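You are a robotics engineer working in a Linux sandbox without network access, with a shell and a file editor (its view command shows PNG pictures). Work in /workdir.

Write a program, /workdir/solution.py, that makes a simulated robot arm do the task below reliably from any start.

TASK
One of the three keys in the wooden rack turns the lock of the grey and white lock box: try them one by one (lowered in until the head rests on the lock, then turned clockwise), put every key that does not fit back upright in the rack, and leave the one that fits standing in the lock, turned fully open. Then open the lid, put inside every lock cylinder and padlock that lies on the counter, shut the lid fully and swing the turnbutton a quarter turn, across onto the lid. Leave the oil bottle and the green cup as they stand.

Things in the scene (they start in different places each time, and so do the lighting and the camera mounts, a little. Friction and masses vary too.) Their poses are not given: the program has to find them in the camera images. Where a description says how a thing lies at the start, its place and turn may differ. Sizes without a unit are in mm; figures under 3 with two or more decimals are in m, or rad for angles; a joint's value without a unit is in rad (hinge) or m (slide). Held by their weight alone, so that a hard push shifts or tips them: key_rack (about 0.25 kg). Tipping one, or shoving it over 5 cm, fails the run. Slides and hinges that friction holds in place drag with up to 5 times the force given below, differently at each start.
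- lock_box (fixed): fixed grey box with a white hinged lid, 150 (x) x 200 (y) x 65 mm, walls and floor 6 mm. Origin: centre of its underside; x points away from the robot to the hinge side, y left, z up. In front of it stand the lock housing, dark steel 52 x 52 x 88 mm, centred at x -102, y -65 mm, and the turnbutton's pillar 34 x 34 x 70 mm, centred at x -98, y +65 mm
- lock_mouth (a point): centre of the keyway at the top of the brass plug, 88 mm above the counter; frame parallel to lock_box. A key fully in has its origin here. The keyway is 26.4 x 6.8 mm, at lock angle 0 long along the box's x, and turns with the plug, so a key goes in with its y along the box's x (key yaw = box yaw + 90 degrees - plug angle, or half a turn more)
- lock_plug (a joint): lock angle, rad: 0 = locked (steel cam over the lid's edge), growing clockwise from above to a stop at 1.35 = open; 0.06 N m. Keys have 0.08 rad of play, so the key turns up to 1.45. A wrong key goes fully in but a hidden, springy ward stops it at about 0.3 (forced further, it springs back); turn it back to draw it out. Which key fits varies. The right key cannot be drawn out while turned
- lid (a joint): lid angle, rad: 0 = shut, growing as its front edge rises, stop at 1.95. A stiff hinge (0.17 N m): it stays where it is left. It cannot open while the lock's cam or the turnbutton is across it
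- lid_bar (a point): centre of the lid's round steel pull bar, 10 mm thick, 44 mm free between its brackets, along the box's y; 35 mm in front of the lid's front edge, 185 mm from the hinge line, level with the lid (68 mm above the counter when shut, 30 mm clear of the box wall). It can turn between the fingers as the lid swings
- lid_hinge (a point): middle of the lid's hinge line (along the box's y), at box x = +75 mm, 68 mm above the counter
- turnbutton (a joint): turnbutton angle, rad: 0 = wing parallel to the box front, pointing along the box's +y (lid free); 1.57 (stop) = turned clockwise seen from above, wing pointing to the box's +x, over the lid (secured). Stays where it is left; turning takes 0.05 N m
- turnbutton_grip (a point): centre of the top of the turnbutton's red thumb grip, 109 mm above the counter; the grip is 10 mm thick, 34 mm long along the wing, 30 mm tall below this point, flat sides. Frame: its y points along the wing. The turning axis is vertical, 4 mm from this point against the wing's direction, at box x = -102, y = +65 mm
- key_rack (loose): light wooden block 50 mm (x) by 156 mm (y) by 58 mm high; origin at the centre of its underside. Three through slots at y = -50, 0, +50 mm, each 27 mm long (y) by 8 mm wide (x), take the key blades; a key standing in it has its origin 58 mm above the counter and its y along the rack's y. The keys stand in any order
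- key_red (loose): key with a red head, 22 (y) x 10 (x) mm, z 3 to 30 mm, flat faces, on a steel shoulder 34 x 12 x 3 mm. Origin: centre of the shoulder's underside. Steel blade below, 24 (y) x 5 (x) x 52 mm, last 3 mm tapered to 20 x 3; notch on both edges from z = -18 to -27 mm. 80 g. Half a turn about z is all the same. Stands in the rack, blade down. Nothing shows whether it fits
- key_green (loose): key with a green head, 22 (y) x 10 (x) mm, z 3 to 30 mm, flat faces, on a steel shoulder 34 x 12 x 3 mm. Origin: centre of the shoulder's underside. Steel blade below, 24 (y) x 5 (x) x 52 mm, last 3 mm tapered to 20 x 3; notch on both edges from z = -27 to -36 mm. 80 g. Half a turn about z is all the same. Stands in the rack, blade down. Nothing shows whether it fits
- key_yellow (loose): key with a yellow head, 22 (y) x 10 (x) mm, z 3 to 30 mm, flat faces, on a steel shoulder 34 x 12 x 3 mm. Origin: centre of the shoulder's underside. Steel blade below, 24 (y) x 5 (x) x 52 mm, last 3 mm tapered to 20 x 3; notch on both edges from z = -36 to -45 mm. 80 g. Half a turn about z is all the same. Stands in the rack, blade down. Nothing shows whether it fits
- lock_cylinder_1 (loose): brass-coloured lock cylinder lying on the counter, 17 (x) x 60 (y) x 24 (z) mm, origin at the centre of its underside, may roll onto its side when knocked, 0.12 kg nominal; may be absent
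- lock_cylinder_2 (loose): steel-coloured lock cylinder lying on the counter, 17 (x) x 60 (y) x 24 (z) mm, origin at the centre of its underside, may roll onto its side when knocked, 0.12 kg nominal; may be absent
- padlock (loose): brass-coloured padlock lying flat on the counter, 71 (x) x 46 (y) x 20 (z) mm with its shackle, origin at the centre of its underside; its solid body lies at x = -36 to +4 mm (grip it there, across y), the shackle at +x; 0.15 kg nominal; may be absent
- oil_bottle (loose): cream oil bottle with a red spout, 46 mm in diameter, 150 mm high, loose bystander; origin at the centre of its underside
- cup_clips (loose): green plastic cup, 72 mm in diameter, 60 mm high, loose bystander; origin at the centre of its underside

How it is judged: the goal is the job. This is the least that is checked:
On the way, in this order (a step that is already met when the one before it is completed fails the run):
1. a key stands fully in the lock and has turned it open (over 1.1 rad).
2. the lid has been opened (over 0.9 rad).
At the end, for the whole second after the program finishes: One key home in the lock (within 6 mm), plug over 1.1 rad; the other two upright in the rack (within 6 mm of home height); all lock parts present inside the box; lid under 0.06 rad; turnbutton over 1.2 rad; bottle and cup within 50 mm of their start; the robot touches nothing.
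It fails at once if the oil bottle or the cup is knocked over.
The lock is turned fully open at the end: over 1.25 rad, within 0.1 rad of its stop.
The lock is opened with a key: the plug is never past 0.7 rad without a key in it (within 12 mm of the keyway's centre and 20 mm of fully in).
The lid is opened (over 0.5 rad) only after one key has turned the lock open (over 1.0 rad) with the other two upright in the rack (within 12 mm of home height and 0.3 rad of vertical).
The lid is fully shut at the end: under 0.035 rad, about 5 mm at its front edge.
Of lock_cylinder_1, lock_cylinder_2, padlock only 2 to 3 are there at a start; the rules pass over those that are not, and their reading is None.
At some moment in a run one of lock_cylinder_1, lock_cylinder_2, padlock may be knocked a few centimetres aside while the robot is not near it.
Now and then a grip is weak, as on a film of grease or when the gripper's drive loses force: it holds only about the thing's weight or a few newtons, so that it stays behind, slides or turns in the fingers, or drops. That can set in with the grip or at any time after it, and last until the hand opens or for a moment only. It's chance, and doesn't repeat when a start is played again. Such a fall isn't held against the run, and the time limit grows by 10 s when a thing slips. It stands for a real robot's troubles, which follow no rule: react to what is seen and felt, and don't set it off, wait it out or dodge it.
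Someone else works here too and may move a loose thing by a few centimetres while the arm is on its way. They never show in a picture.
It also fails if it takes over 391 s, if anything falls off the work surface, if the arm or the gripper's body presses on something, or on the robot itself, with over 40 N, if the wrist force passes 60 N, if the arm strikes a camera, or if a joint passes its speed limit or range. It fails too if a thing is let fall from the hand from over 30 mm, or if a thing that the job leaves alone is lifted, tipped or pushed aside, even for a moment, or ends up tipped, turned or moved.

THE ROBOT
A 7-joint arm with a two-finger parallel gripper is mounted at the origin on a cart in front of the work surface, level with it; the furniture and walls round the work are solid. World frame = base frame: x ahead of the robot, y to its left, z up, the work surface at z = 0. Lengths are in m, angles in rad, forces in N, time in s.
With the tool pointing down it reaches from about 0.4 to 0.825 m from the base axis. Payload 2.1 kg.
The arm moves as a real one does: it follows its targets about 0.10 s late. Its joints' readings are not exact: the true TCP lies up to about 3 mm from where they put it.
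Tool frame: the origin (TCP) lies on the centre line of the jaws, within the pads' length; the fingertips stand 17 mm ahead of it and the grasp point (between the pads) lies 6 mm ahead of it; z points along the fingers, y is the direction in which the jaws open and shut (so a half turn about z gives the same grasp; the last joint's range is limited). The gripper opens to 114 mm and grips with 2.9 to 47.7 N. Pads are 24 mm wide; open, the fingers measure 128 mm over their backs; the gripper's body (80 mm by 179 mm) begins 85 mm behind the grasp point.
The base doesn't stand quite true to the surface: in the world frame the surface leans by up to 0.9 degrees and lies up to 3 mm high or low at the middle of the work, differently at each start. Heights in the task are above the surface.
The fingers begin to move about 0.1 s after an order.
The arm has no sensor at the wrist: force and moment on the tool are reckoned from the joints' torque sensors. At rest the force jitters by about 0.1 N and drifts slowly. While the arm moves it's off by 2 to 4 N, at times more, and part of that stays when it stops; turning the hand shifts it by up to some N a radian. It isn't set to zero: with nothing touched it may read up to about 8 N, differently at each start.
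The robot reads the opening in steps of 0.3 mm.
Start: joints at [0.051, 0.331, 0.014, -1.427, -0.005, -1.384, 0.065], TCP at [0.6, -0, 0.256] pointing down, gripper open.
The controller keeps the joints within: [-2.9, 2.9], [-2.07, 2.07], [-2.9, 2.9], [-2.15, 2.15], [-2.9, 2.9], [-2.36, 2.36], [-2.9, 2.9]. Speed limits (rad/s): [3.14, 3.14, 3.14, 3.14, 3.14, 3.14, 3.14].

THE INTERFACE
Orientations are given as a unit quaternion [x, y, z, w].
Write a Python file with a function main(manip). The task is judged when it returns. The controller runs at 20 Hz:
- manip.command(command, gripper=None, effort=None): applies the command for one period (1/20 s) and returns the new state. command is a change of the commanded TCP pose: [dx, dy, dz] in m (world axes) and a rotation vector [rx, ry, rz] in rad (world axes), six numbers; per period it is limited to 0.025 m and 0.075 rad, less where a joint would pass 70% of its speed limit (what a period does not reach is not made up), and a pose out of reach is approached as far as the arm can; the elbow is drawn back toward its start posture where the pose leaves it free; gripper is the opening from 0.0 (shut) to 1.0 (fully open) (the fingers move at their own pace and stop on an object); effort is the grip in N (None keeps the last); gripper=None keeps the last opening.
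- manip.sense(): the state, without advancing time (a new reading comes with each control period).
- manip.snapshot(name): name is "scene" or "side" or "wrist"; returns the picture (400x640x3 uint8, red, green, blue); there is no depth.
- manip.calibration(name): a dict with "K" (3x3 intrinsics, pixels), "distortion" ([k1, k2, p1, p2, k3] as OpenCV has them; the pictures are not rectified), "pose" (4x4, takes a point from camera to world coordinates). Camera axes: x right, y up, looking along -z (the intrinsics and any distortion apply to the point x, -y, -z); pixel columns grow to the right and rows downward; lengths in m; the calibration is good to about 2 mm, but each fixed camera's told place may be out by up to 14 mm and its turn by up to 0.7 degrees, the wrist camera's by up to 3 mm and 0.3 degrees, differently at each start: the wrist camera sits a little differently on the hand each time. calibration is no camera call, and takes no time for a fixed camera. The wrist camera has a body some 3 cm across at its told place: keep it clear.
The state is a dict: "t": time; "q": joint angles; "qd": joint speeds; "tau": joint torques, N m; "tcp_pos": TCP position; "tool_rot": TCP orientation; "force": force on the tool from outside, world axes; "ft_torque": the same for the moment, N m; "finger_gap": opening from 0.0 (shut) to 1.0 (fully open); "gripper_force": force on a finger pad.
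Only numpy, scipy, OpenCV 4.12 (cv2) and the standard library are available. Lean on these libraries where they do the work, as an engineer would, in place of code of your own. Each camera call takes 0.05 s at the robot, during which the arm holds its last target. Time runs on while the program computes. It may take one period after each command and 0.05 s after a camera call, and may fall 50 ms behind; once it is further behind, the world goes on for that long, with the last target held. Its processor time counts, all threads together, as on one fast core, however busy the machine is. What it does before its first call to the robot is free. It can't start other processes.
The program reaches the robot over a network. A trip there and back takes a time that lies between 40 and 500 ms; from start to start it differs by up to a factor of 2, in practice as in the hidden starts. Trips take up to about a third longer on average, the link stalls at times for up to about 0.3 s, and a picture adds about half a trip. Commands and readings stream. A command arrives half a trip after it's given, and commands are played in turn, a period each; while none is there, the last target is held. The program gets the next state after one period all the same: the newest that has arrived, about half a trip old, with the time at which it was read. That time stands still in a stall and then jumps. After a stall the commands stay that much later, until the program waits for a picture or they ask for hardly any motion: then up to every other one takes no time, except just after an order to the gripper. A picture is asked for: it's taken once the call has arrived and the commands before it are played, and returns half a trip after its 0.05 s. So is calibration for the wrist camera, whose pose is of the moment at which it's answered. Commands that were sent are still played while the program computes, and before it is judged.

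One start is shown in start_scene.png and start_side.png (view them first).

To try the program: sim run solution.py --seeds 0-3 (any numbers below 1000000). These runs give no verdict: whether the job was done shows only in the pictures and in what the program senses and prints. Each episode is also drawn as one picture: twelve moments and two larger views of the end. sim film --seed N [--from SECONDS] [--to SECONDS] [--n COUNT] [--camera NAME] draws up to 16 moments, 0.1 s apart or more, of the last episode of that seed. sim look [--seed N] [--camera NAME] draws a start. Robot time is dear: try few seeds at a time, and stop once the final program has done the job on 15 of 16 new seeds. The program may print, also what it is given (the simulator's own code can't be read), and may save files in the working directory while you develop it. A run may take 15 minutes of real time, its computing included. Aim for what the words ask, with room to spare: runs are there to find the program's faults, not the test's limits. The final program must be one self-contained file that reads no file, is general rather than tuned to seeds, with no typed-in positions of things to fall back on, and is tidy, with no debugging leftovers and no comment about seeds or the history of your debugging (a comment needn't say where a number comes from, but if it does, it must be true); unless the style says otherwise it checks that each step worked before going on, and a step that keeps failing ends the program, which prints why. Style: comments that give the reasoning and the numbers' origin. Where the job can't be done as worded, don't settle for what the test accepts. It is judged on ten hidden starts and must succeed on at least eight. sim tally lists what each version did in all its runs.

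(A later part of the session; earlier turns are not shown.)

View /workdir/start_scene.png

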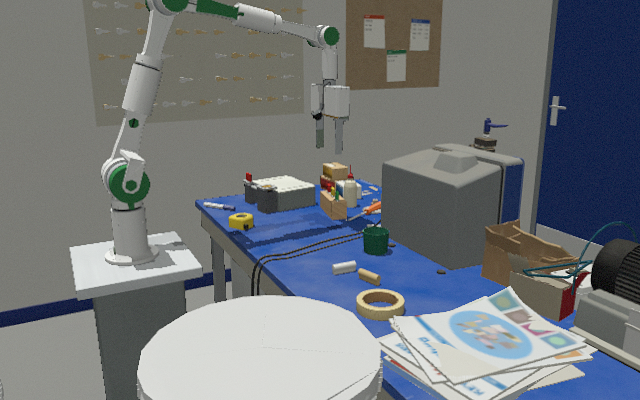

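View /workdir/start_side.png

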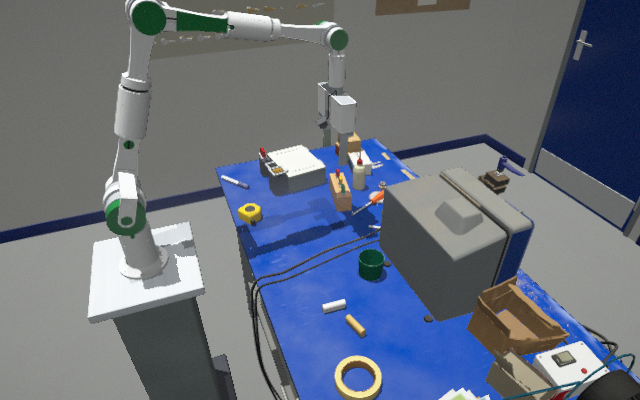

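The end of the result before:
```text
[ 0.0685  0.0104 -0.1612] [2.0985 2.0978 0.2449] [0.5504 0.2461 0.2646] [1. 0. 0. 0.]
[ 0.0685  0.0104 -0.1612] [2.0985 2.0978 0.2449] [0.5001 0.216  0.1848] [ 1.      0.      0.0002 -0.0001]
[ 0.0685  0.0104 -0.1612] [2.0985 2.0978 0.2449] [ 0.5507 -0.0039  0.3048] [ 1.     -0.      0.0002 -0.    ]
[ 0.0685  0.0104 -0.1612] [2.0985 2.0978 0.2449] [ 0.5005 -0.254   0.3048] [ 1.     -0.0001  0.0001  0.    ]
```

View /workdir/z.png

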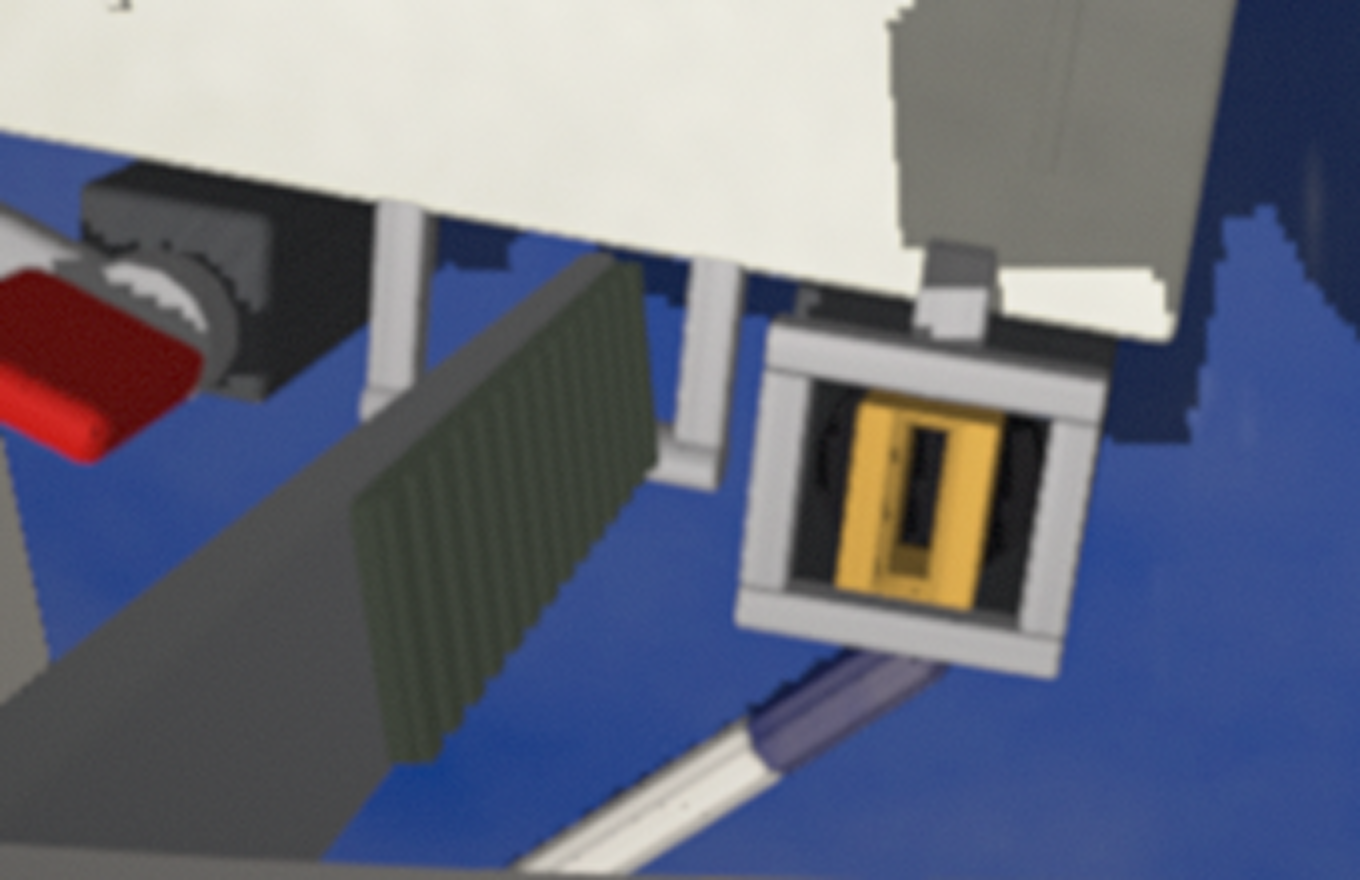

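```bash
cd /workdir; for s in $(seq 6 29); do sim look --seed $s --camera side; done >/dev/null; python3 -c "
import cv2,numpy as np
ims=[cv2.resize(cv2.imread(f'pics/look_{i}.png')[120:380,200:440],None,fx=1.35,fy=1.35) for i in range(19,43)]
cv2.imwrite('m0.png',np.vstack([np.hstack(ims[i:i+6]) for i in range(0,24,6)]))
"
```

View /workdir/m0.png

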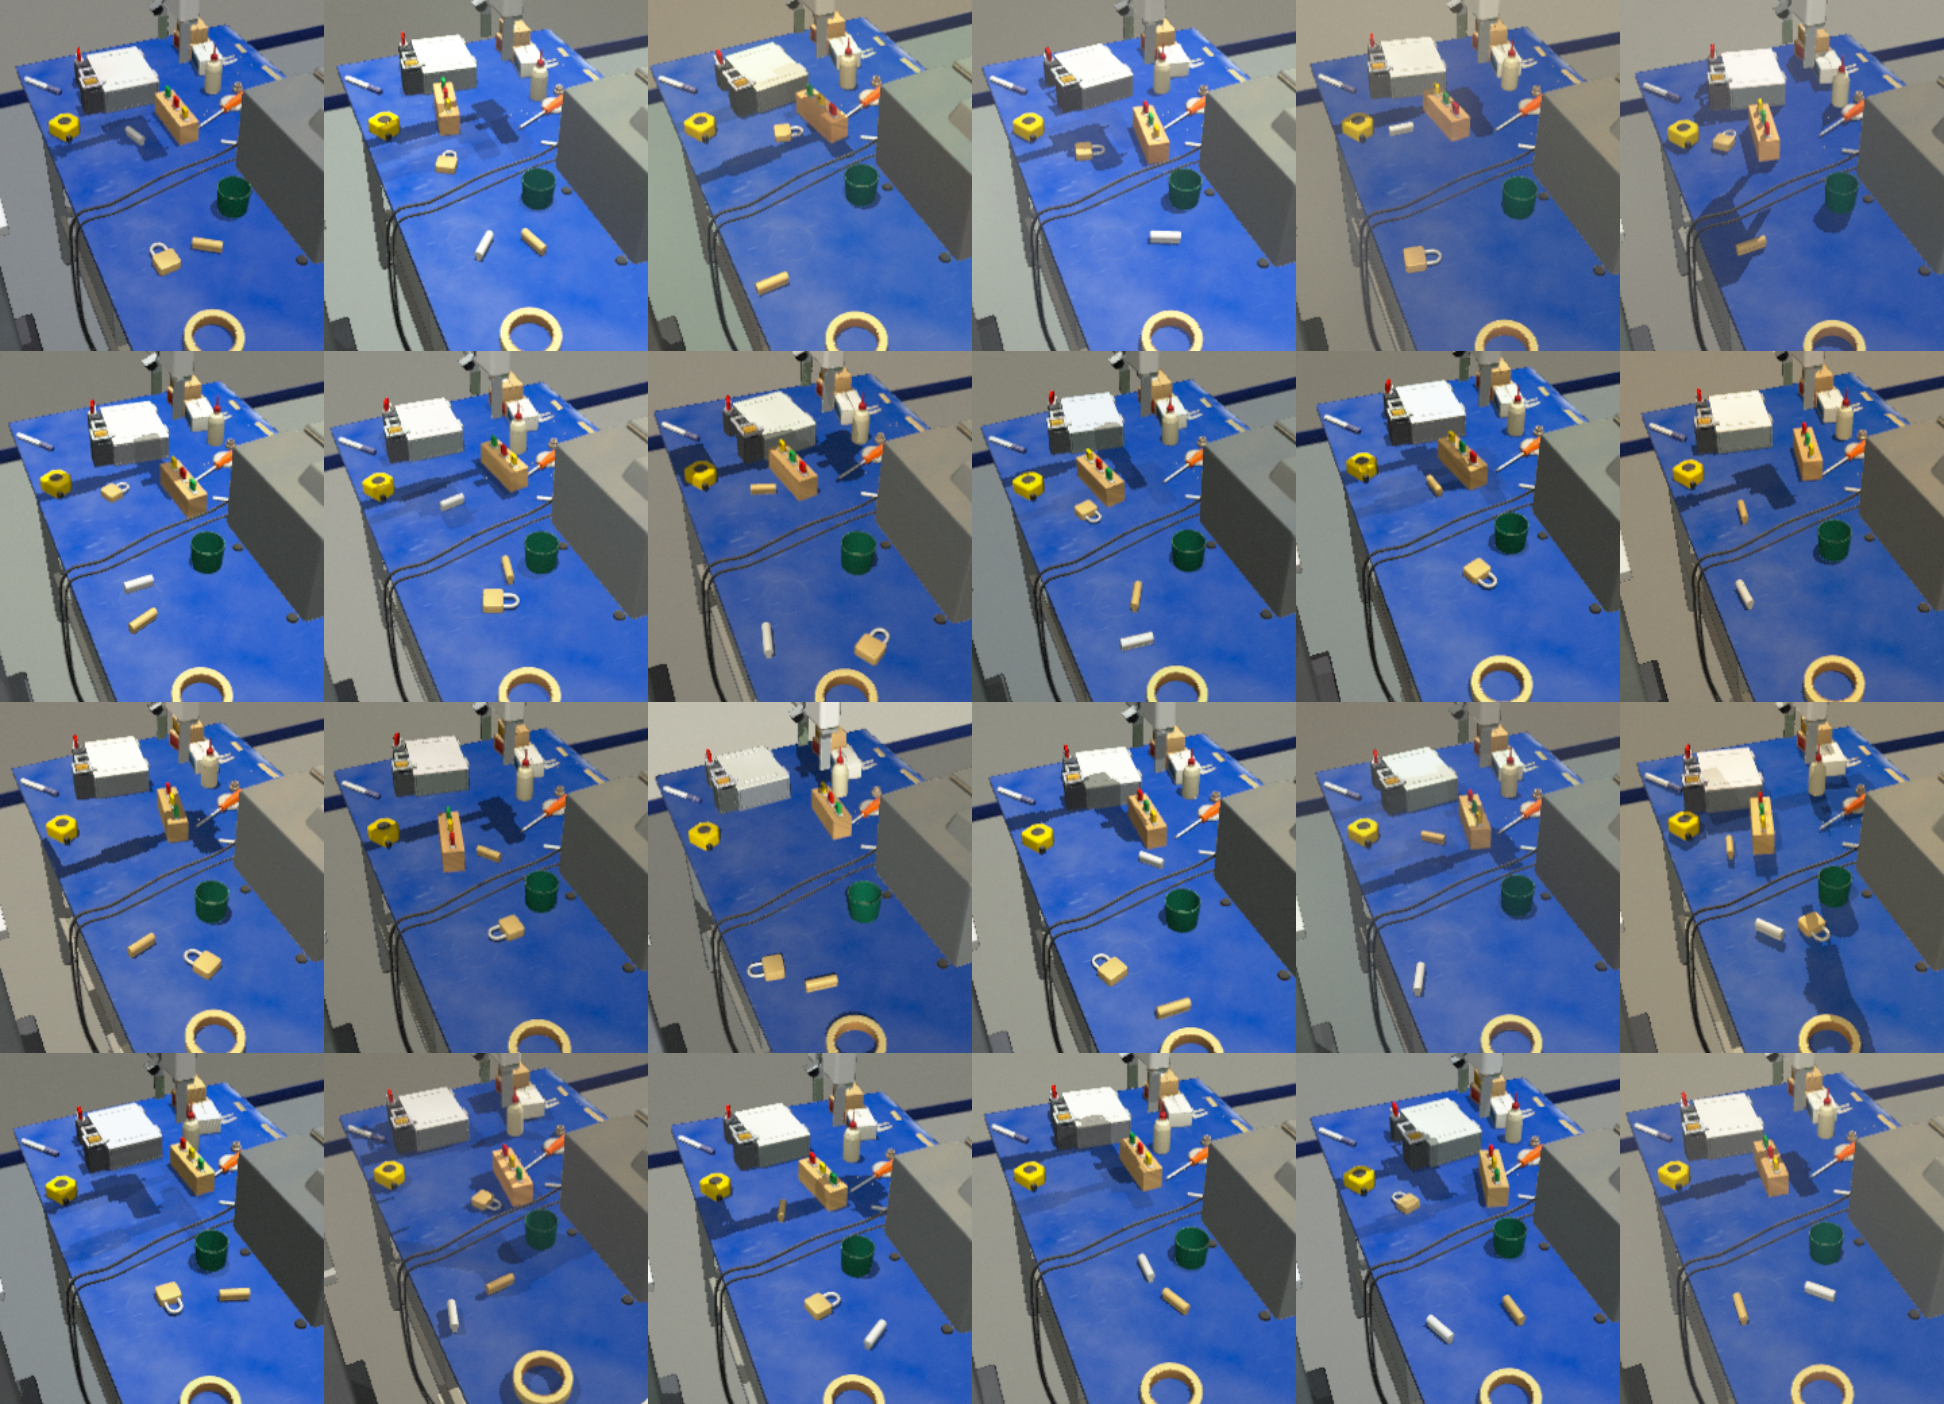

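```bash
cd /workdir; cat > probe2.py <<'E'
import numpy as np, cv2, pickle, time, os
from scipy.spatial.transform import Rotation as R
np.set_printoptions(precision=4,suppress=True,linewidth=150)
def down(y): return R.from_euler('z',y)*R.from_euler('x',np.pi)
def main(m):
    for i in range(25): s=m.command([0]*6)
    cal=m.calibration('wrist'); s=m.sense()
    p=np.array(s['tcp_pos']); r=R.from_quat(s['tool_rot']); yaw=0
    def TT(s):
        T=np.eye(4);T[:3,:3]=R.from_quat(s['tool_rot']).as_matrix();T[:3,3]=s['tcp_pos'];return T
    M=np.linalg.inv(TT(s))@cal['pose']; print(p,M[:3,3],cal['K'],cal['distortion'])
    out=[];log=[]
    def cmd(c,**k):
        s=m.command(c,**k);log.append((p.copy(),yaw,s));return s
    def go(q,y=0,snap=True,v=.008):
        nonlocal p,yaw
        q=np.array(q);n=int(max(np.linalg.norm(q-p)/v,abs(y-yaw)/.045))+5
        p0=p.copy();y0=yaw
        for i in range(1,n+1):
            u=i/n;u=u*u*(3-2*u);x=p0+(q-p0)*u;yy=y0+(y-y0)*u
            c=list(x-p)+[0,0,yy-yaw];p=x;yaw=yy;cmd(c)
        for i in range(10): cmd([0]*6)
        if snap:
            im=m.snapshot('wrist');s=m.sense();out.append((im,s));print(s['t'],s['tcp_pos']-q,s['force'],s['ft_torque'],s['q'][6]);return im,TT(s)@M
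    def back(px,T,z):
        n=cv2.undistortPoints(np.float64([[px]]),cal['K'],cal['distortion'])[0,0];d=T[:3,:3]@[n[0],-n[1],-1];return T[:3,3]+d*(z-T[2,3])/d[2]
    im,T=go([.52,.25,.28])
    h=cv2.cvtColor(im,cv2.COLOR_RGB2HSV)
    mk=cv2.inRange(h,(12,120,60),(23,255,255));mk=cv2.morphologyEx(mk,cv2.MORPH_CLOSE,np.ones((7,7)))
    n,l,st,ce=cv2.connectedComponentsWithStats(mk)
    L=min((back(ce[i],T,.088) for i in range(1,n) if st[i,4]>100),key=lambda x:np.linalg.norm(x-[.45,.23,.088]));print('lock',L)
    go([L[0],L[1],.2],-1.57);go([L[0],L[1],.15],-1.57)
    go([L[0],L[1],.15],0);go([L[0],L[1],.15],1.57);go([L[0],L[1],.2],1.57)
    cmd([0]*6,gripper=0,effort=20)
    go([L[0]+.1,L[1]+.04,.15],0)
    if not os.path.exists('d/p2_0.pkl'):
        for z in np.arange(.1,.07,-.002):
            go([L[0]+.1,L[1]+.04,z],0,False);s=m.sense();print(round(z,4),s['tcp_pos']-p,s['force'])
            if s['force'][2]>14:break
    go([L[0]+.1,L[1]+.04,.2],0,False)
    cmd([0]*6,gripper=1)
    go([.57,.03,.3]);go([.55,-.27,.3])
    k=0
    while os.path.exists(f'd/p2_{k}.pkl'):k+=1
    pickle.dump((cal,M,out,log),open(f'd/p2_{k}.pkl','wb'))
    cv2.imwrite(f'd/p2_{k}.png',np.vstack([np.hstack([o[0] for o in out[i:i+3]]) for i in (0,3,6)])[...,::-1])
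E
sim run probe2.py --seeds 1; sim run probe2.py --seeds 2; sim run probe2.py --seeds 3
```

```text
seed 1: ran (33.62 s, 0.11 s of it while the program computed)
  peaks (forces smoothed over 0.04 s; joint_speed as a share of its limit): {'wrist_N': 19.59, 'joint_speed': 0.39}
  printed:
    [0.6009 0.0033 0.2528] [ 0.0685  0.0104 -0.1612] [[445.1737   0.     316.3411]
     [  0.     445.1737 206.1014]
     [  0.       0.       1.    ]] [-0.0935  0.      0.      0.      0.    ]
    4.075 [-0.0008 -0.0034  0.0027] [ 0.4944 -0.1128 -3.014 ] [0.0733 0.2212 0.0007] 0.5278258099409028
    lock [0.382  0.1395 0.088 ]
    6.8917 [-0.0011 -0.003   0.0028] [-6.6101 -0.2125 -0.708 ] [ 0.0532  0.1674 -0.5161] 2.0089585557224474
    8.2667 [-0.0008 -0.0032  0.0028] [-7.0855 -0.6708  1.2999] [-0.1387  0.2297 -0.5496] 2.001756084309808
    11.0917 [-0.001  -0.0035  0.0026] [ 2.0165 -1.0956 -0.6844] [-0.0127  0.0049 -0.0356] 0.43200006755762194
    13.8917 [-0.0007 -0.0036  0.003 ] [ 1.9978  7.7279 -1.5765] [0.0931 0.0042 0.0355] -1.1378402962185628
    15.275 [-0.0015 -0.0031  0.0028] [ 0.9229  5.7368 -2.5684] [-0.0413  0.0409  0.0589] -1.1318730710723661
    18.1167 [ 0.0001 -0.0029  0.0029] [-0.1513 -0.1996  0.1913] [-0.0019 -0.0075 -0.0211] 0.392420140243399
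    0.1 [-0.0009 -0.0031  0.0026] [ 0.1825 -4.3685  0.8617]
    0.098 [-0.0009 -0.0033  0.0026] [-0.2311 -4.4551  0.2193]
    0.096 [-0.0009 -0.0033  0.0029] [ 0.2314 -4.608   0.0947]
    0.094 [-0.0008 -0.0032  0.0034] [ 0.8919 -4.4095  0.0073]
    0.092 [-0.0009 -0.0033  0.0027] [-0.3289 -3.0742 -0.0049]
    0.09 [-0.0009 -0.0033  0.0028] [ 0.4978 -1.8037  0.8684]
    0.088 [-0.0009 -0.0033  0.0033] [ 0.4812 -1.5232  3.7654]
    0.086 [-0.0008 -0.0033  0.0047] [-2.8112 -2.1725 12.7045]
    0.084 [-0.0008 -0.0033  0.0064] [-4.4557 -2.6087 19.4952]
    29.15 [ 0.0001 -0.0022  0.0024] [ 1.5589 -0.1989 -2.6229] [0.0585 0.1593 0.0198] 0.09345114819790323
    32.1083 [ 0.0002 -0.0036  0.003 ] [-0.844  -1.2297 -1.1679] [ 0.0091  0.1302 -0.1204] -0.4252032189228133
seed 1 drawn, picture: /workdir/pics/film_2_1.png
1 run
seed 2: ran (26.92 s, 0.11 s of it while the program computed)
  peaks (forces smoothed over 0.04 s; joint_speed as a share of its limit): {'wrist_N': 0.9, 'joint_speed': 0.39}
  printed:
    [0.5995 0.0042 0.2534] [ 0.0685  0.0104 -0.1612] [[445.1737   0.     316.3411]
     [  0.     445.1737 206.1014]
     [  0.       0.       1.    ]] [-0.0935  0.      0.      0.      0.    ]
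    4.1167 [ 0.0006 -0.0043  0.0022] [ 0.4138 -2.3746 -0.6895] [0.1331 0.0088 0.0489] 0.5250231362036012
    lock [0.4425 0.22   0.088 ]
    6.9667 [ 0.0006 -0.0041  0.0022] [-2.0876 -1.841  -3.1313] [ 0.0244 -0.3159  0.1389] 2.0821991008887846
    8.3917 [ 0.0005 -0.0042  0.0019] [-3.1765 -1.9662 -2.1326] [ 0.0314 -0.2863  0.1591] 2.078801664489809
    11.2583 [-0.0003 -0.0048  0.0018] [ 0.9661 -1.6348 -2.2554] [0.2272 0.0113 0.0789] 0.5311103093544852
    14.0917 [ 0.0004 -0.0044  0.0029] [ 0.4832  2.2086 -4.5101] [-0.0529  0.3797  0.1864] -1.0312430580765635
    15.5083 [ 0.0006 -0.0043  0.0032] [-1.0684  3.4809 -2.989 ] [-0.1202  0.2125  0.2663] -1.0391141988700021
    18.5 [ 0.0015 -0.0038  0.0022] [-1.0761  0.4564 -1.6938] [ 0.0972 -0.066  -0.0828] 0.46331416133691894
    22.375 [ 0.0014 -0.0037  0.0034] [ 0.5531 -0.9733 -3.134 ] [ 0.255  -0.0056  0.0436] 0.08796425439917442
    25.425 [ 0.0013 -0.0043  0.0023] [-0.1224 -0.0706 -4.6932] [ 0.3328 -0.0441 -0.0115] -0.42665704618596084
seed 2 drawn, picture: /workdir/pics/film_3_2.png
1 run
seed 3: ran (26.88 s, 0.11 s of it while the program computed)
  peaks (forces smoothed over 0.04 s; joint_speed as a share of its limit): {'wrist_N': 0.77, 'joint_speed': 0.39}
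  printed:
    [0.6014 0.0034 0.2528] [ 0.0685  0.0104 -0.1612] [[445.1737   0.     316.3411]
     [  0.     445.1737 206.1014]
     [  0.       0.       1.    ]] [-0.0935  0.      0.      0.      0.    ]
    4.1083 [-0.0011 -0.0039  0.0027] [0.1003 0.766  0.9022] [ 0.0387 -0.0438  0.0347] 0.5279378493311933
    lock [0.4369 0.2171 0.088 ]
    6.9583 [-0.0014 -0.0032  0.0028] [ 1.571  -0.6929  2.3958] [-0.1543 -0.0665  0.07  ] 2.088286656954993
    8.375 [-0.0014 -0.0032  0.0025] [ 1.5098 -2.9093  0.5966] [-0.2233 -0.0806  0.0795] 2.084187071706486
    11.275 [-0.0021 -0.0038  0.0025] [ 0.9641  0.291  -0.5477] [ 0.0271 -0.04    0.023 ] 0.5334664614528983
    14.1333 [-0.0016 -0.0035  0.0033] [-1.2102  1.7927 -0.0036] [0.1244 0.1    0.059 ] -1.029817670263696
    15.7083 [-0.0014 -0.0034  0.0036] [-0.7886 -0.7704 -1.488 ] [-0.0875  0.0752  0.0259] -1.036356912356147
    18.5917 [-0.0003 -0.0028  0.0028] [ 1.9689 -2.0457  0.4288] [-0.1308 -0.1422 -0.0654] 0.4663586235893531
    22.4 [-0.0004 -0.0032  0.0039] [0.874  1.0247 0.5971] [ 0.0638 -0.0882  0.0556] 0.08948084752059987
    25.3833 [-0.0003 -0.0033  0.0029] [ 0.9378  1.1343 -0.4123] [ 0.0751 -0.0333  0.0519] -0.42733299801600444
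seed 3 drawn, picture: /workdir/pics/film_4_3.png
1 run
```

View /workdir/d/p2_1.png

View /workdir/d/p2_2.png

```bash
cd /workdir; python3 -c "import matplotlib; print(matplotlib.__version__)"; cat > t2.py <<'E'
import pickle,numpy as np
np.set_printoptions(precision=3,suppress=True,linewidth=170)
cal,M,out,log=pickle.load(open('d/p2_0.pkl','rb'))
for p,y,s in log[40:260:3]: print(round(s['t'],2),round(y,2),(s['tcp_pos']-p)*1000,s['force'],s['ft_torque'],s['tau'][4:], round(s['finger_gap'],3))
print([ (round(s['t'],2),round(s['finger_gap'],2),round(s['gripper_force'],1)) for p,y,s in log if 0.01<s['finger_gap']<.99])
E
python3 t2.py
```

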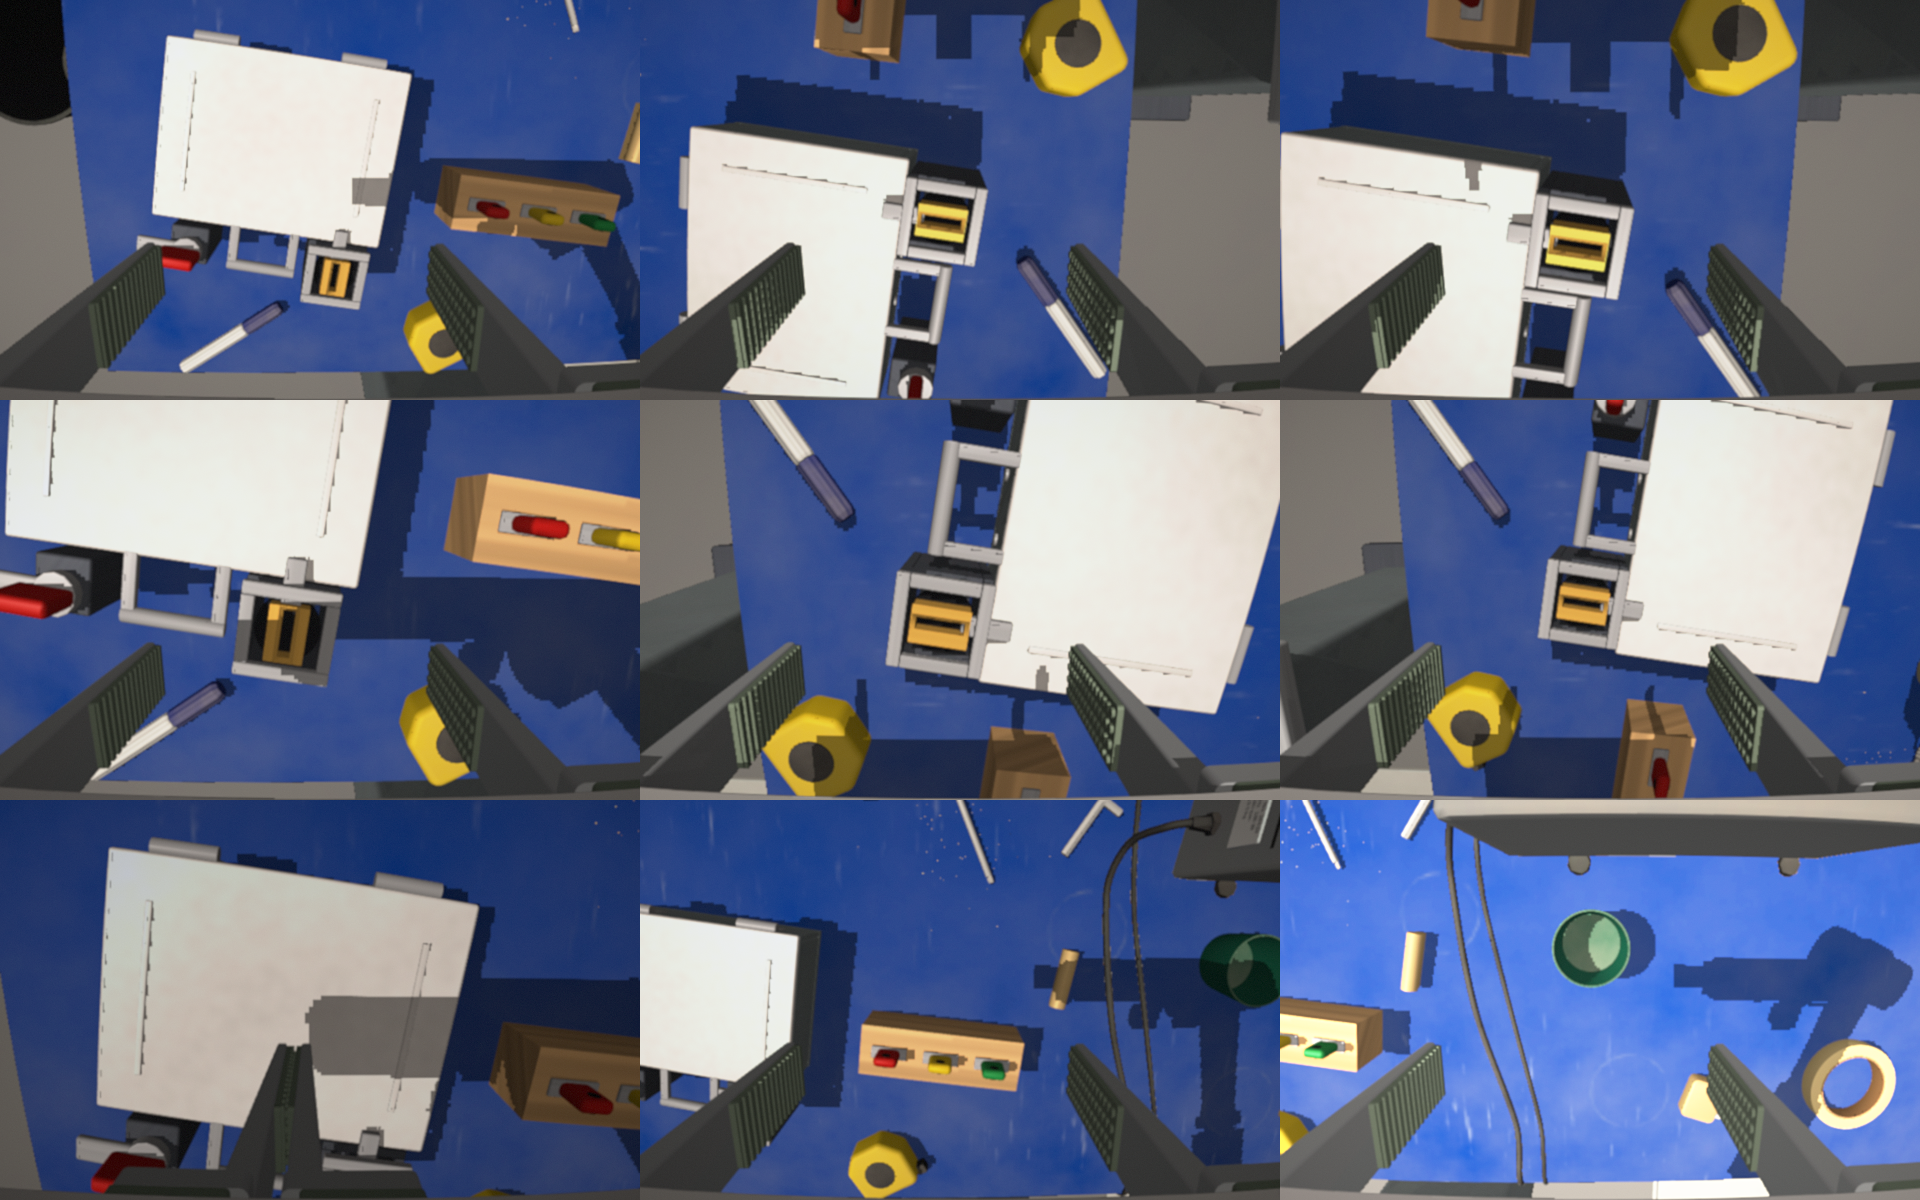

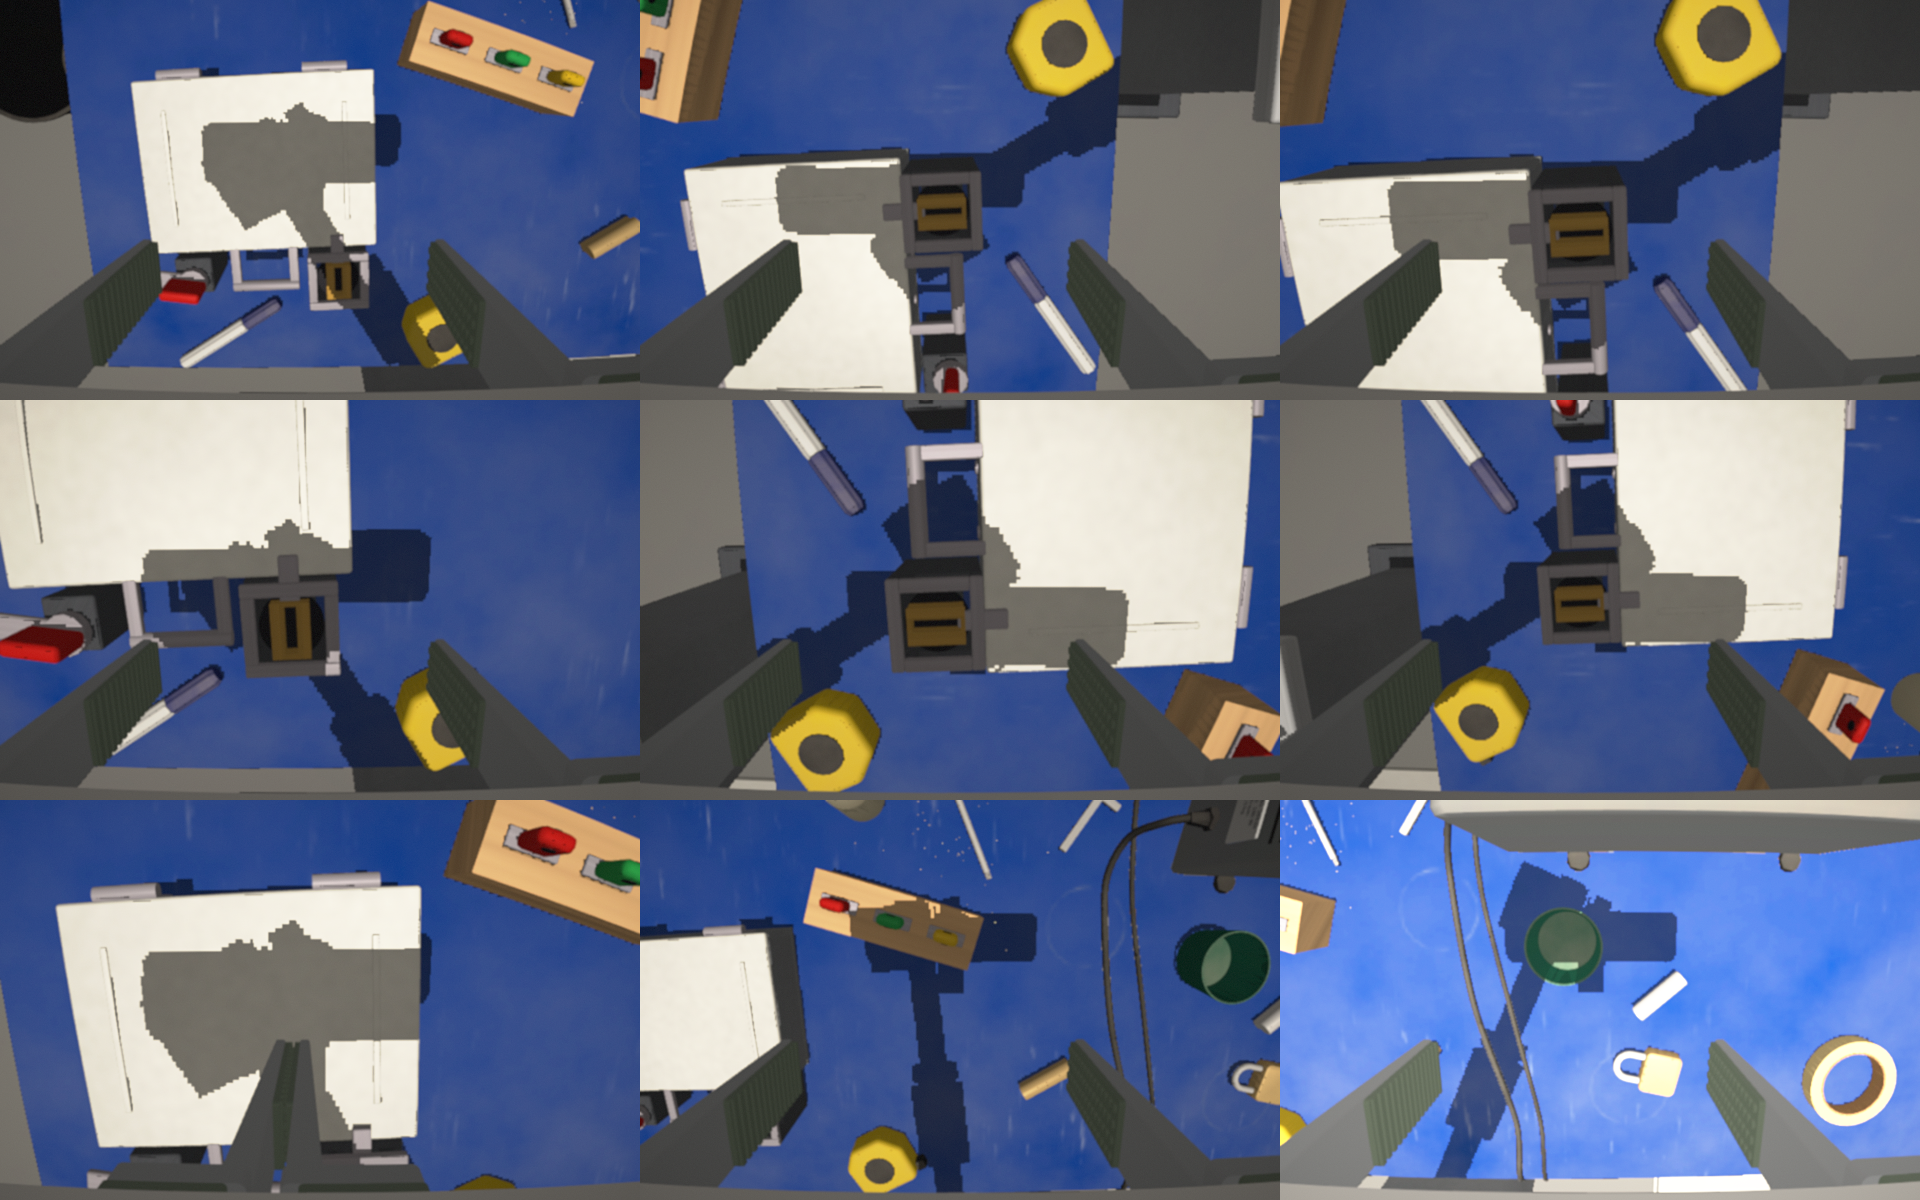

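```text
3.42 0.0 [-0.54  -6.576  3.69 ] [ 0.283 -2.247 -0.318] [-0.028  0.036 -0.192] [-0.333 -0.071 -0.158] 1.0
3.58 0.0 [-1.459 -2.282  3.39 ] [ 2.089 -1.043 -2.036] [ 0.04   0.095 -0.038] [-0.036 -0.419 -0.005] 1.0
3.73 0.0 [-0.942 -3.287  2.969] [ 1.3   -1.175 -2.658] [ 0.04   0.172 -0.054] [-0.181 -0.23  -0.079] 1.0
4.25 -0.03 [ 1.433 -1.441  4.094] [ 0.464 -0.368 -3.096] [ 0.072  0.228 -0.012] [-0.409 -0.037 -0.036] 1.0
4.38 -0.1 [7.812 3.69  7.851] [-0.067  0.104 -3.438] [0.094 0.278 0.004] [-0.512  0.268  0.007] 1.0
4.54 -0.21 [16.259 10.15  11.694] [ 0.25  -1.532 -1.848] [ 0.008  0.144 -0.114] [-0.072  0.445 -0.051] 1.0
4.69 -0.35 [22.768 15.435 15.279] [ 0.791 -1.293 -0.241] [-0.021 -0.013 -0.057] [ 0.015  0.251 -0.034] 1.0
4.84 -0.52 [27.453 19.175 18.153] [ 1.288 -2.271  1.247] [-0.102 -0.122 -0.128] [ 0.53  0.24 -0.01] 1.0
4.99 -0.69 [30.601 21.683 20.129] [-0.344 -2.745  0.238] [-0.067 -0.003 -0.186] [ 0.24   0.49  -0.145] 1.0
5.15 -0.88 [31.382 22.275 20.744] [-1.676 -1.774  0.756] [-0.082  0.016 -0.201] [-0.007  0.558 -0.186] 1.0
5.3 -1.05 [31.417 22.258 20.913] [-3.791 -2.51   0.843] [-0.12   0.062 -0.369] [-0.141  0.887 -0.3  ] 1.0
5.45 -1.22 [29.896 21.002 20.202] [-4.319 -3.356  0.017] [-0.103  0.113 -0.441] [-0.099  1.166 -0.375] 1.0
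5.59 -1.36 [26.998 19.032 19.077] [-6.688 -0.909 -0.407] [-0.011  0.186 -0.577] [-0.917  1.37  -0.587] 1.0
5.75 -1.47 [20.433 14.345 16.08 ] [-4.402 -2.145  0.215] [-0.109  0.113 -0.384] [-0.615  1.178 -0.28 ] 1.0
5.89 -1.54 [15.08  10.05  13.075] [-6.506  0.    -0.493] [ 0.009  0.172 -0.523] [-1.22   1.2   -0.508] 1.0
6.04 -1.57 [7.452 3.896 8.716] [-5.316 -0.904  0.15 ] [-0.036  0.154 -0.421] [-1.001  1.069 -0.445] 1.0
6.18 -1.57 [ 1.276 -2.012  5.086] [-8.294 -0.592 -0.905] [ 0.053  0.217 -0.653] [-1.57   1.482 -0.557] 1.0
6.33 -1.57 [-0.273 -6.619  3.326] [-9.303  0.882 -0.887] [ 0.039  0.225 -0.786] [-1.704  1.527 -0.741] 1.0
6.47 -1.57 [-0.778 -5.077  2.96 ] [-7.405 -0.4   -1.581] [ 0.12   0.166 -0.579] [-1.267  1.34  -0.401] 1.0
6.98 -1.57 [-1.13  -2.88   7.133] [-6.006 -0.082 -0.596] [ 0.028  0.162 -0.475] [-1.285  1.167 -0.45 ] 1.0
7.14 -1.57 [-1.061 -2.802 24.318] [-6.32  -0.578 -0.279] [ 0.007  0.162 -0.501] [-1.25   1.273 -0.408] 1.0
7.3 -1.57 [-0.571 -2.741 37.354] [-8.65  -1.048  0.222] [-0.029  0.239 -0.665] [-0.916  1.594 -0.613] 1.0
7.45 -1.57 [-0.992 -2.535 27.963] [-9.672  0.147  0.125] [-0.003  0.278 -0.792] [-1.142  1.764 -0.826] 1.0
7.58 -1.57 [-1.365 -2.18  12.384] [-8.067 -1.04   1.408] [-0.171  0.265 -0.622] [-0.725  1.617 -0.755] 1.0
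7.71 -1.57 [-1.674 -0.822  3.654] [-6.631 -0.767  0.758] [-0.104  0.213 -0.518] [-0.647  1.422 -0.596] 1.0
7.9 -1.57 [-0.998 -2.255  2.962] [-7.259 -0.934  0.716] [-0.092  0.216 -0.558] [-0.746  1.489 -0.444] 1.0
8.38 -1.56 [-0.845 -3.209  2.808] [-7.076 -0.89   1.679] [-0.154  0.233 -0.544] [-0.614  1.463 -0.478] 1.0
8.53 -1.5 [-0.855 -3.203  2.795] [-7.321 -0.89   1.759] [-0.17   0.242 -0.563] [-0.612  1.382 -0.599] 1.0
8.68 -1.4 [-0.857 -3.201  2.794] [-7.998 -1.266  1.377] [-0.165  0.252 -0.614] [-0.679  1.534 -0.644] 1.0
8.82 -1.27 [-0.871 -3.557  2.698] [-9.242 -1.11   0.672] [-0.084  0.272 -0.734] [-0.947  1.689 -0.836] 1.0
8.98 -1.11 [-0.807 -4.255  2.564] [-7.646 -0.07  -1.277] [ 0.088  0.192 -0.64 ] [-1.22   1.284 -0.703] 1.0
9.09 -0.94 [-0.816 -4.321  2.469] [-6.133 -2.295 -0.545] [-0.023  0.154 -0.496] [-0.649  1.231 -0.502] 1.0
9.27 -0.75 [-0.859 -4.308  2.297] [-6.981 -0.706 -2.329] [ 0.166  0.222 -0.596] [-1.195  1.289 -0.693] 1.0
9.42 -0.58 [-0.899 -4.289  2.141] [-5.255 -2.548 -1.069] [ 0.012  0.169 -0.477] [-0.618  1.147 -0.583] 1.0
9.56 -0.41 [-0.934 -4.274  1.995] [-3.845 -2.232  0.346] [-0.077  0.099 -0.383] [-0.515  0.998 -0.468] 1.0
9.73 -0.26 [-0.975 -4.258  1.831] [-3.407 -2.197  1.292] [-0.147  0.022 -0.34 ] [-0.368  0.895 -0.408] 1.0
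9.85 -0.13 [-0.998 -4.249  1.734] [-2.835 -3.137 -0.465] [-0.049  0.118 -0.346] [-0.451  0.953 -0.336] 1.0
10.03 -0.05 [-1.024 -4.244  1.614] [-0.368 -2.547  0.458] [-0.085 -0.023 -0.192] [-0.237  0.484 -0.227] 1.0
10.17 -0.0 [-1.037 -4.236  1.555] [ 0.896 -2.277  1.012] [-0.081 -0.081 -0.138] [-0.083  0.185 -0.165] 1.0
10.32 0.0 [-1.044 -4.235  1.521] [ 0.036 -1.62   0.088] [-0.037  0.003 -0.118] [-0.286  0.311 -0.117] 1.0
10.47 0.0 [-1.049 -4.219  1.519] [ 1.387 -0.86   0.917] [-0.047 -0.12  -0.013] [-0.225  0.07  -0.045] 1.0
10.63 0.0 [-1.024 -3.958  1.836] [ 1.266 -0.728 -0.056] [-0.014 -0.038 -0.026] [-0.453  0.055 -0.046] 1.0
11.13 0.0 [-1.053 -3.47   2.562] [ 2.063 -1.208 -0.968] [ 0.002  0.038 -0.049] [-0.352  0.054  0.043] 1.0
11.29 0.05 [-1.132 -3.249  2.575] [ 1.999 -2.286 -0.981] [-0.028  0.035 -0.134] [-0.322  0.124 -0.148] 1.0
11.44 0.13 [-1.185 -3.094  2.579] [ 1.658 -2.773 -0.903] [-0.038  0.027 -0.178] [-0.195  0.214 -0.317] 1.0
11.58 0.26 [-1.198 -3.059  2.579] [ 2.084 -1.473 -1.224] [-0.008  0.049 -0.078] [-0.335  0.138 -0.154] 1.0
11.73 0.41 [-1.195 -3.067  2.579] [ 1.789 -1.693 -2.568] [ 0.001  0.166 -0.105] [-0.415  0.167 -0.129] 1.0
11.88 0.58 [-1.2   -3.056  2.603] [ 2.433 -1.277 -1.37 ] [-0.02   0.047 -0.113] [-0.36   0.042 -0.163] 1.0
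12.03 0.75 [-1.197 -2.801  2.743] [ 2.294 -2.122 -0.643] [-0.046  0.002 -0.192] [-0.242  0.052 -0.216] 1.0
12.19 0.94 [-1.126 -2.632  2.84 ] [ 2.236  1.476 -1.   ] [0.018 0.038 0.054] [-0.567 -0.174 -0.029] 1.0
12.32 1.11 [-1.042 -2.55   2.917] [ 2.654 -0.137 -0.919] [-0.021  0.003 -0.096] [-0.494 -0.142 -0.099] 1.0
12.48 1.27 [-0.926 -2.516  3.005] [ 2.249  3.308 -0.234] [ 0.086 -0.037  0.102] [-0.744 -0.411 -0.022] 1.0
12.62 1.4 [-0.844 -2.473  3.071] [ 2.5    4.742 -1.165] [0.07  0.006 0.129] [-0.905 -0.534  0.078] 1.0
12.78 1.5 [-0.778 -2.434  3.124] [ 1.1    4.276 -1.418] [0.025 0.058 0.121] [-0.937 -0.198  0.036] 1.0
12.94 1.56 [-0.735 -2.41   3.157] [ 1.927  5.877 -0.735] [0.101 0.002 0.086] [-1.149 -0.433 -0.014] 1.0
13.09 1.57 [-0.727 -2.405  3.163] [ 1.905  6.415 -1.284] [0.085 0.005 0.041] [-1.145 -0.419  0.094] 1.0
13.23 1.57 [-0.727 -2.407  3.162] [ 0.446  5.997 -0.387] [0.134 0.008 0.127] [-1.256 -0.328  0.12 ] 1.0
13.38 1.57 [-0.73  -2.407  3.163] [ 1.792  6.351 -0.012] [ 0.177 -0.035  0.01 ] [-1.162 -0.574 -0.06 ] 1.0
13.54 1.57 [-0.731 -2.407  3.162] [1.899 6.463 0.16 ] [ 0.198 -0.034  0.008] [-1.216 -0.551 -0.046] 1.0
14.04 1.57 [-0.684 -3.684 -6.106] [ 2.014  7.795 -1.376] [ 0.1   -0.002  0.029] [-1.152 -0.601  0.069] 1.0
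14.18 1.57 [ -0.903  -3.711 -25.36 ] [ 2.863  7.664 -1.453] [ 0.098 -0.022 -0.02 ] [-1.218 -1.06   0.079] 1.0
14.33 1.57 [ -3.208  -4.463 -33.383] [ 1.167  5.611 -1.457] [0.081 0.011 0.042] [-1.245 -0.754  0.07 ] 1.0
14.47 1.57 [ -1.68   -3.793 -18.78 ] [ 0.948  6.039 -2.027] [-0.015  0.029  0.058] [-1.121 -0.715  0.15 ] 1.0
14.63 1.57 [-1.054 -3.763 -2.141] [ 1.352  7.531 -1.561] [0.061 0.028 0.094] [-1.432 -0.91   0.109] 1.0
14.77 1.57 [-0.808 -4.513  2.32 ] [ 1.409  6.286 -1.796] [0.022 0.037 0.048] [-1.284 -0.788  0.151] 1.0
14.93 1.57 [-0.762 -6.344  2.474] [ 0.202  8.266 -1.113] [0.132 0.036 0.183] [-1.597 -0.758  0.159] 1.0
15.4 1.56 [-2.258 -2.615  3.159] [ 1.557  5.31  -1.903] [0.015 0.018 0.011] [-1.101 -0.211  0.046] 1.0
15.53 1.5 [-5.833 -4.488  5.036] [ 1.485  5.225 -2.036] [-0.001  0.027 -0.003] [-1.138 -0.224  0.108] 1.0
15.72 1.4 [-10.626  -6.441   8.522] [-0.259  5.757 -1.44 ] [0.048 0.054 0.176] [-1.122  0.012  0.238] 0.841
15.88 1.27 [-16.147  -9.077  11.193] [-1.22   4.916 -0.378] [0.119 0.063 0.235] [-0.895  0.185  0.233] 0.665
15.99 1.11 [-21.627 -11.249  13.901] [-0.668  4.073 -0.022] [0.11  0.036 0.198] [-0.599  0.005  0.264] 0.526
16.16 0.94 [-23.817 -12.105  14.997] [ 0.636  4.823 -0.301] [0.109 0.011 0.161] [-0.648 -0.124  0.104] 0.327
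16.32 0.75 [-25.205 -11.522  15.58 ] [2.233 3.541 0.469] [ 0.112 -0.069  0.057] [-0.376 -0.399  0.08 ] 0.141
16.46 0.58 [-26.8    -8.48   16.047] [ 1.461  4.062 -0.565] [0.173 0.018 0.104] [-0.55  -0.252  0.141] 0.013
[(15.62, 0.96, 0.0), (15.67, 0.91, 0.0), (15.72, 0.84, 0.0), (15.77, 0.79, 0.0), (15.82, 0.74, 0.0), (15.88, 0.66, 0.0), (15.91, 0.62, 0.0), (15.97, 0.55, 0.0), (15.99, 0.53, 0.0), (16.07, 0.43, 0.0), (16.11, 0.39, 0.0), (16.16, 0.33, 0.0), (16.21, 0.27, 0.0), (16.27, 0.19, 0.0), (16.32, 0.14, 0.0), (16.37, 0.08, 0.0), (16.43, 0.03, 0.0), (16.46, 0.01, 0.0), (27.02, 0.05, 0.0), (27.09, 0.12, 0.0), (27.13, 0.17, 0.0), (27.18, 0.23, 0.0), (27.23, 0.29, 0.0), (27.27, 0.34, 0.0), (27.34, 0.42, 0.0), (27.39, 0.48, 0.0), (27.44, 0.54, 0.0), (27.49, 0.6, 0.0), (27.54, 0.65, 0.0), (27.59, 0.72, 0.0), (27.64, 0.78, 0.0), (27.69, 0.83, 0.0), (27.74, 0.89, 0.0), (27.79, 0.95, 0.0), (27.84, 0.98, 0.0)]
Traceback (most recent call last):
  File "<string>", line 1, in <module>
    import matplotlib; print(matplotlib.__version__)
    ^^^^^^^^^^^^^^^^^
ModuleNotFoundError: No module named 'matplotlib'
```

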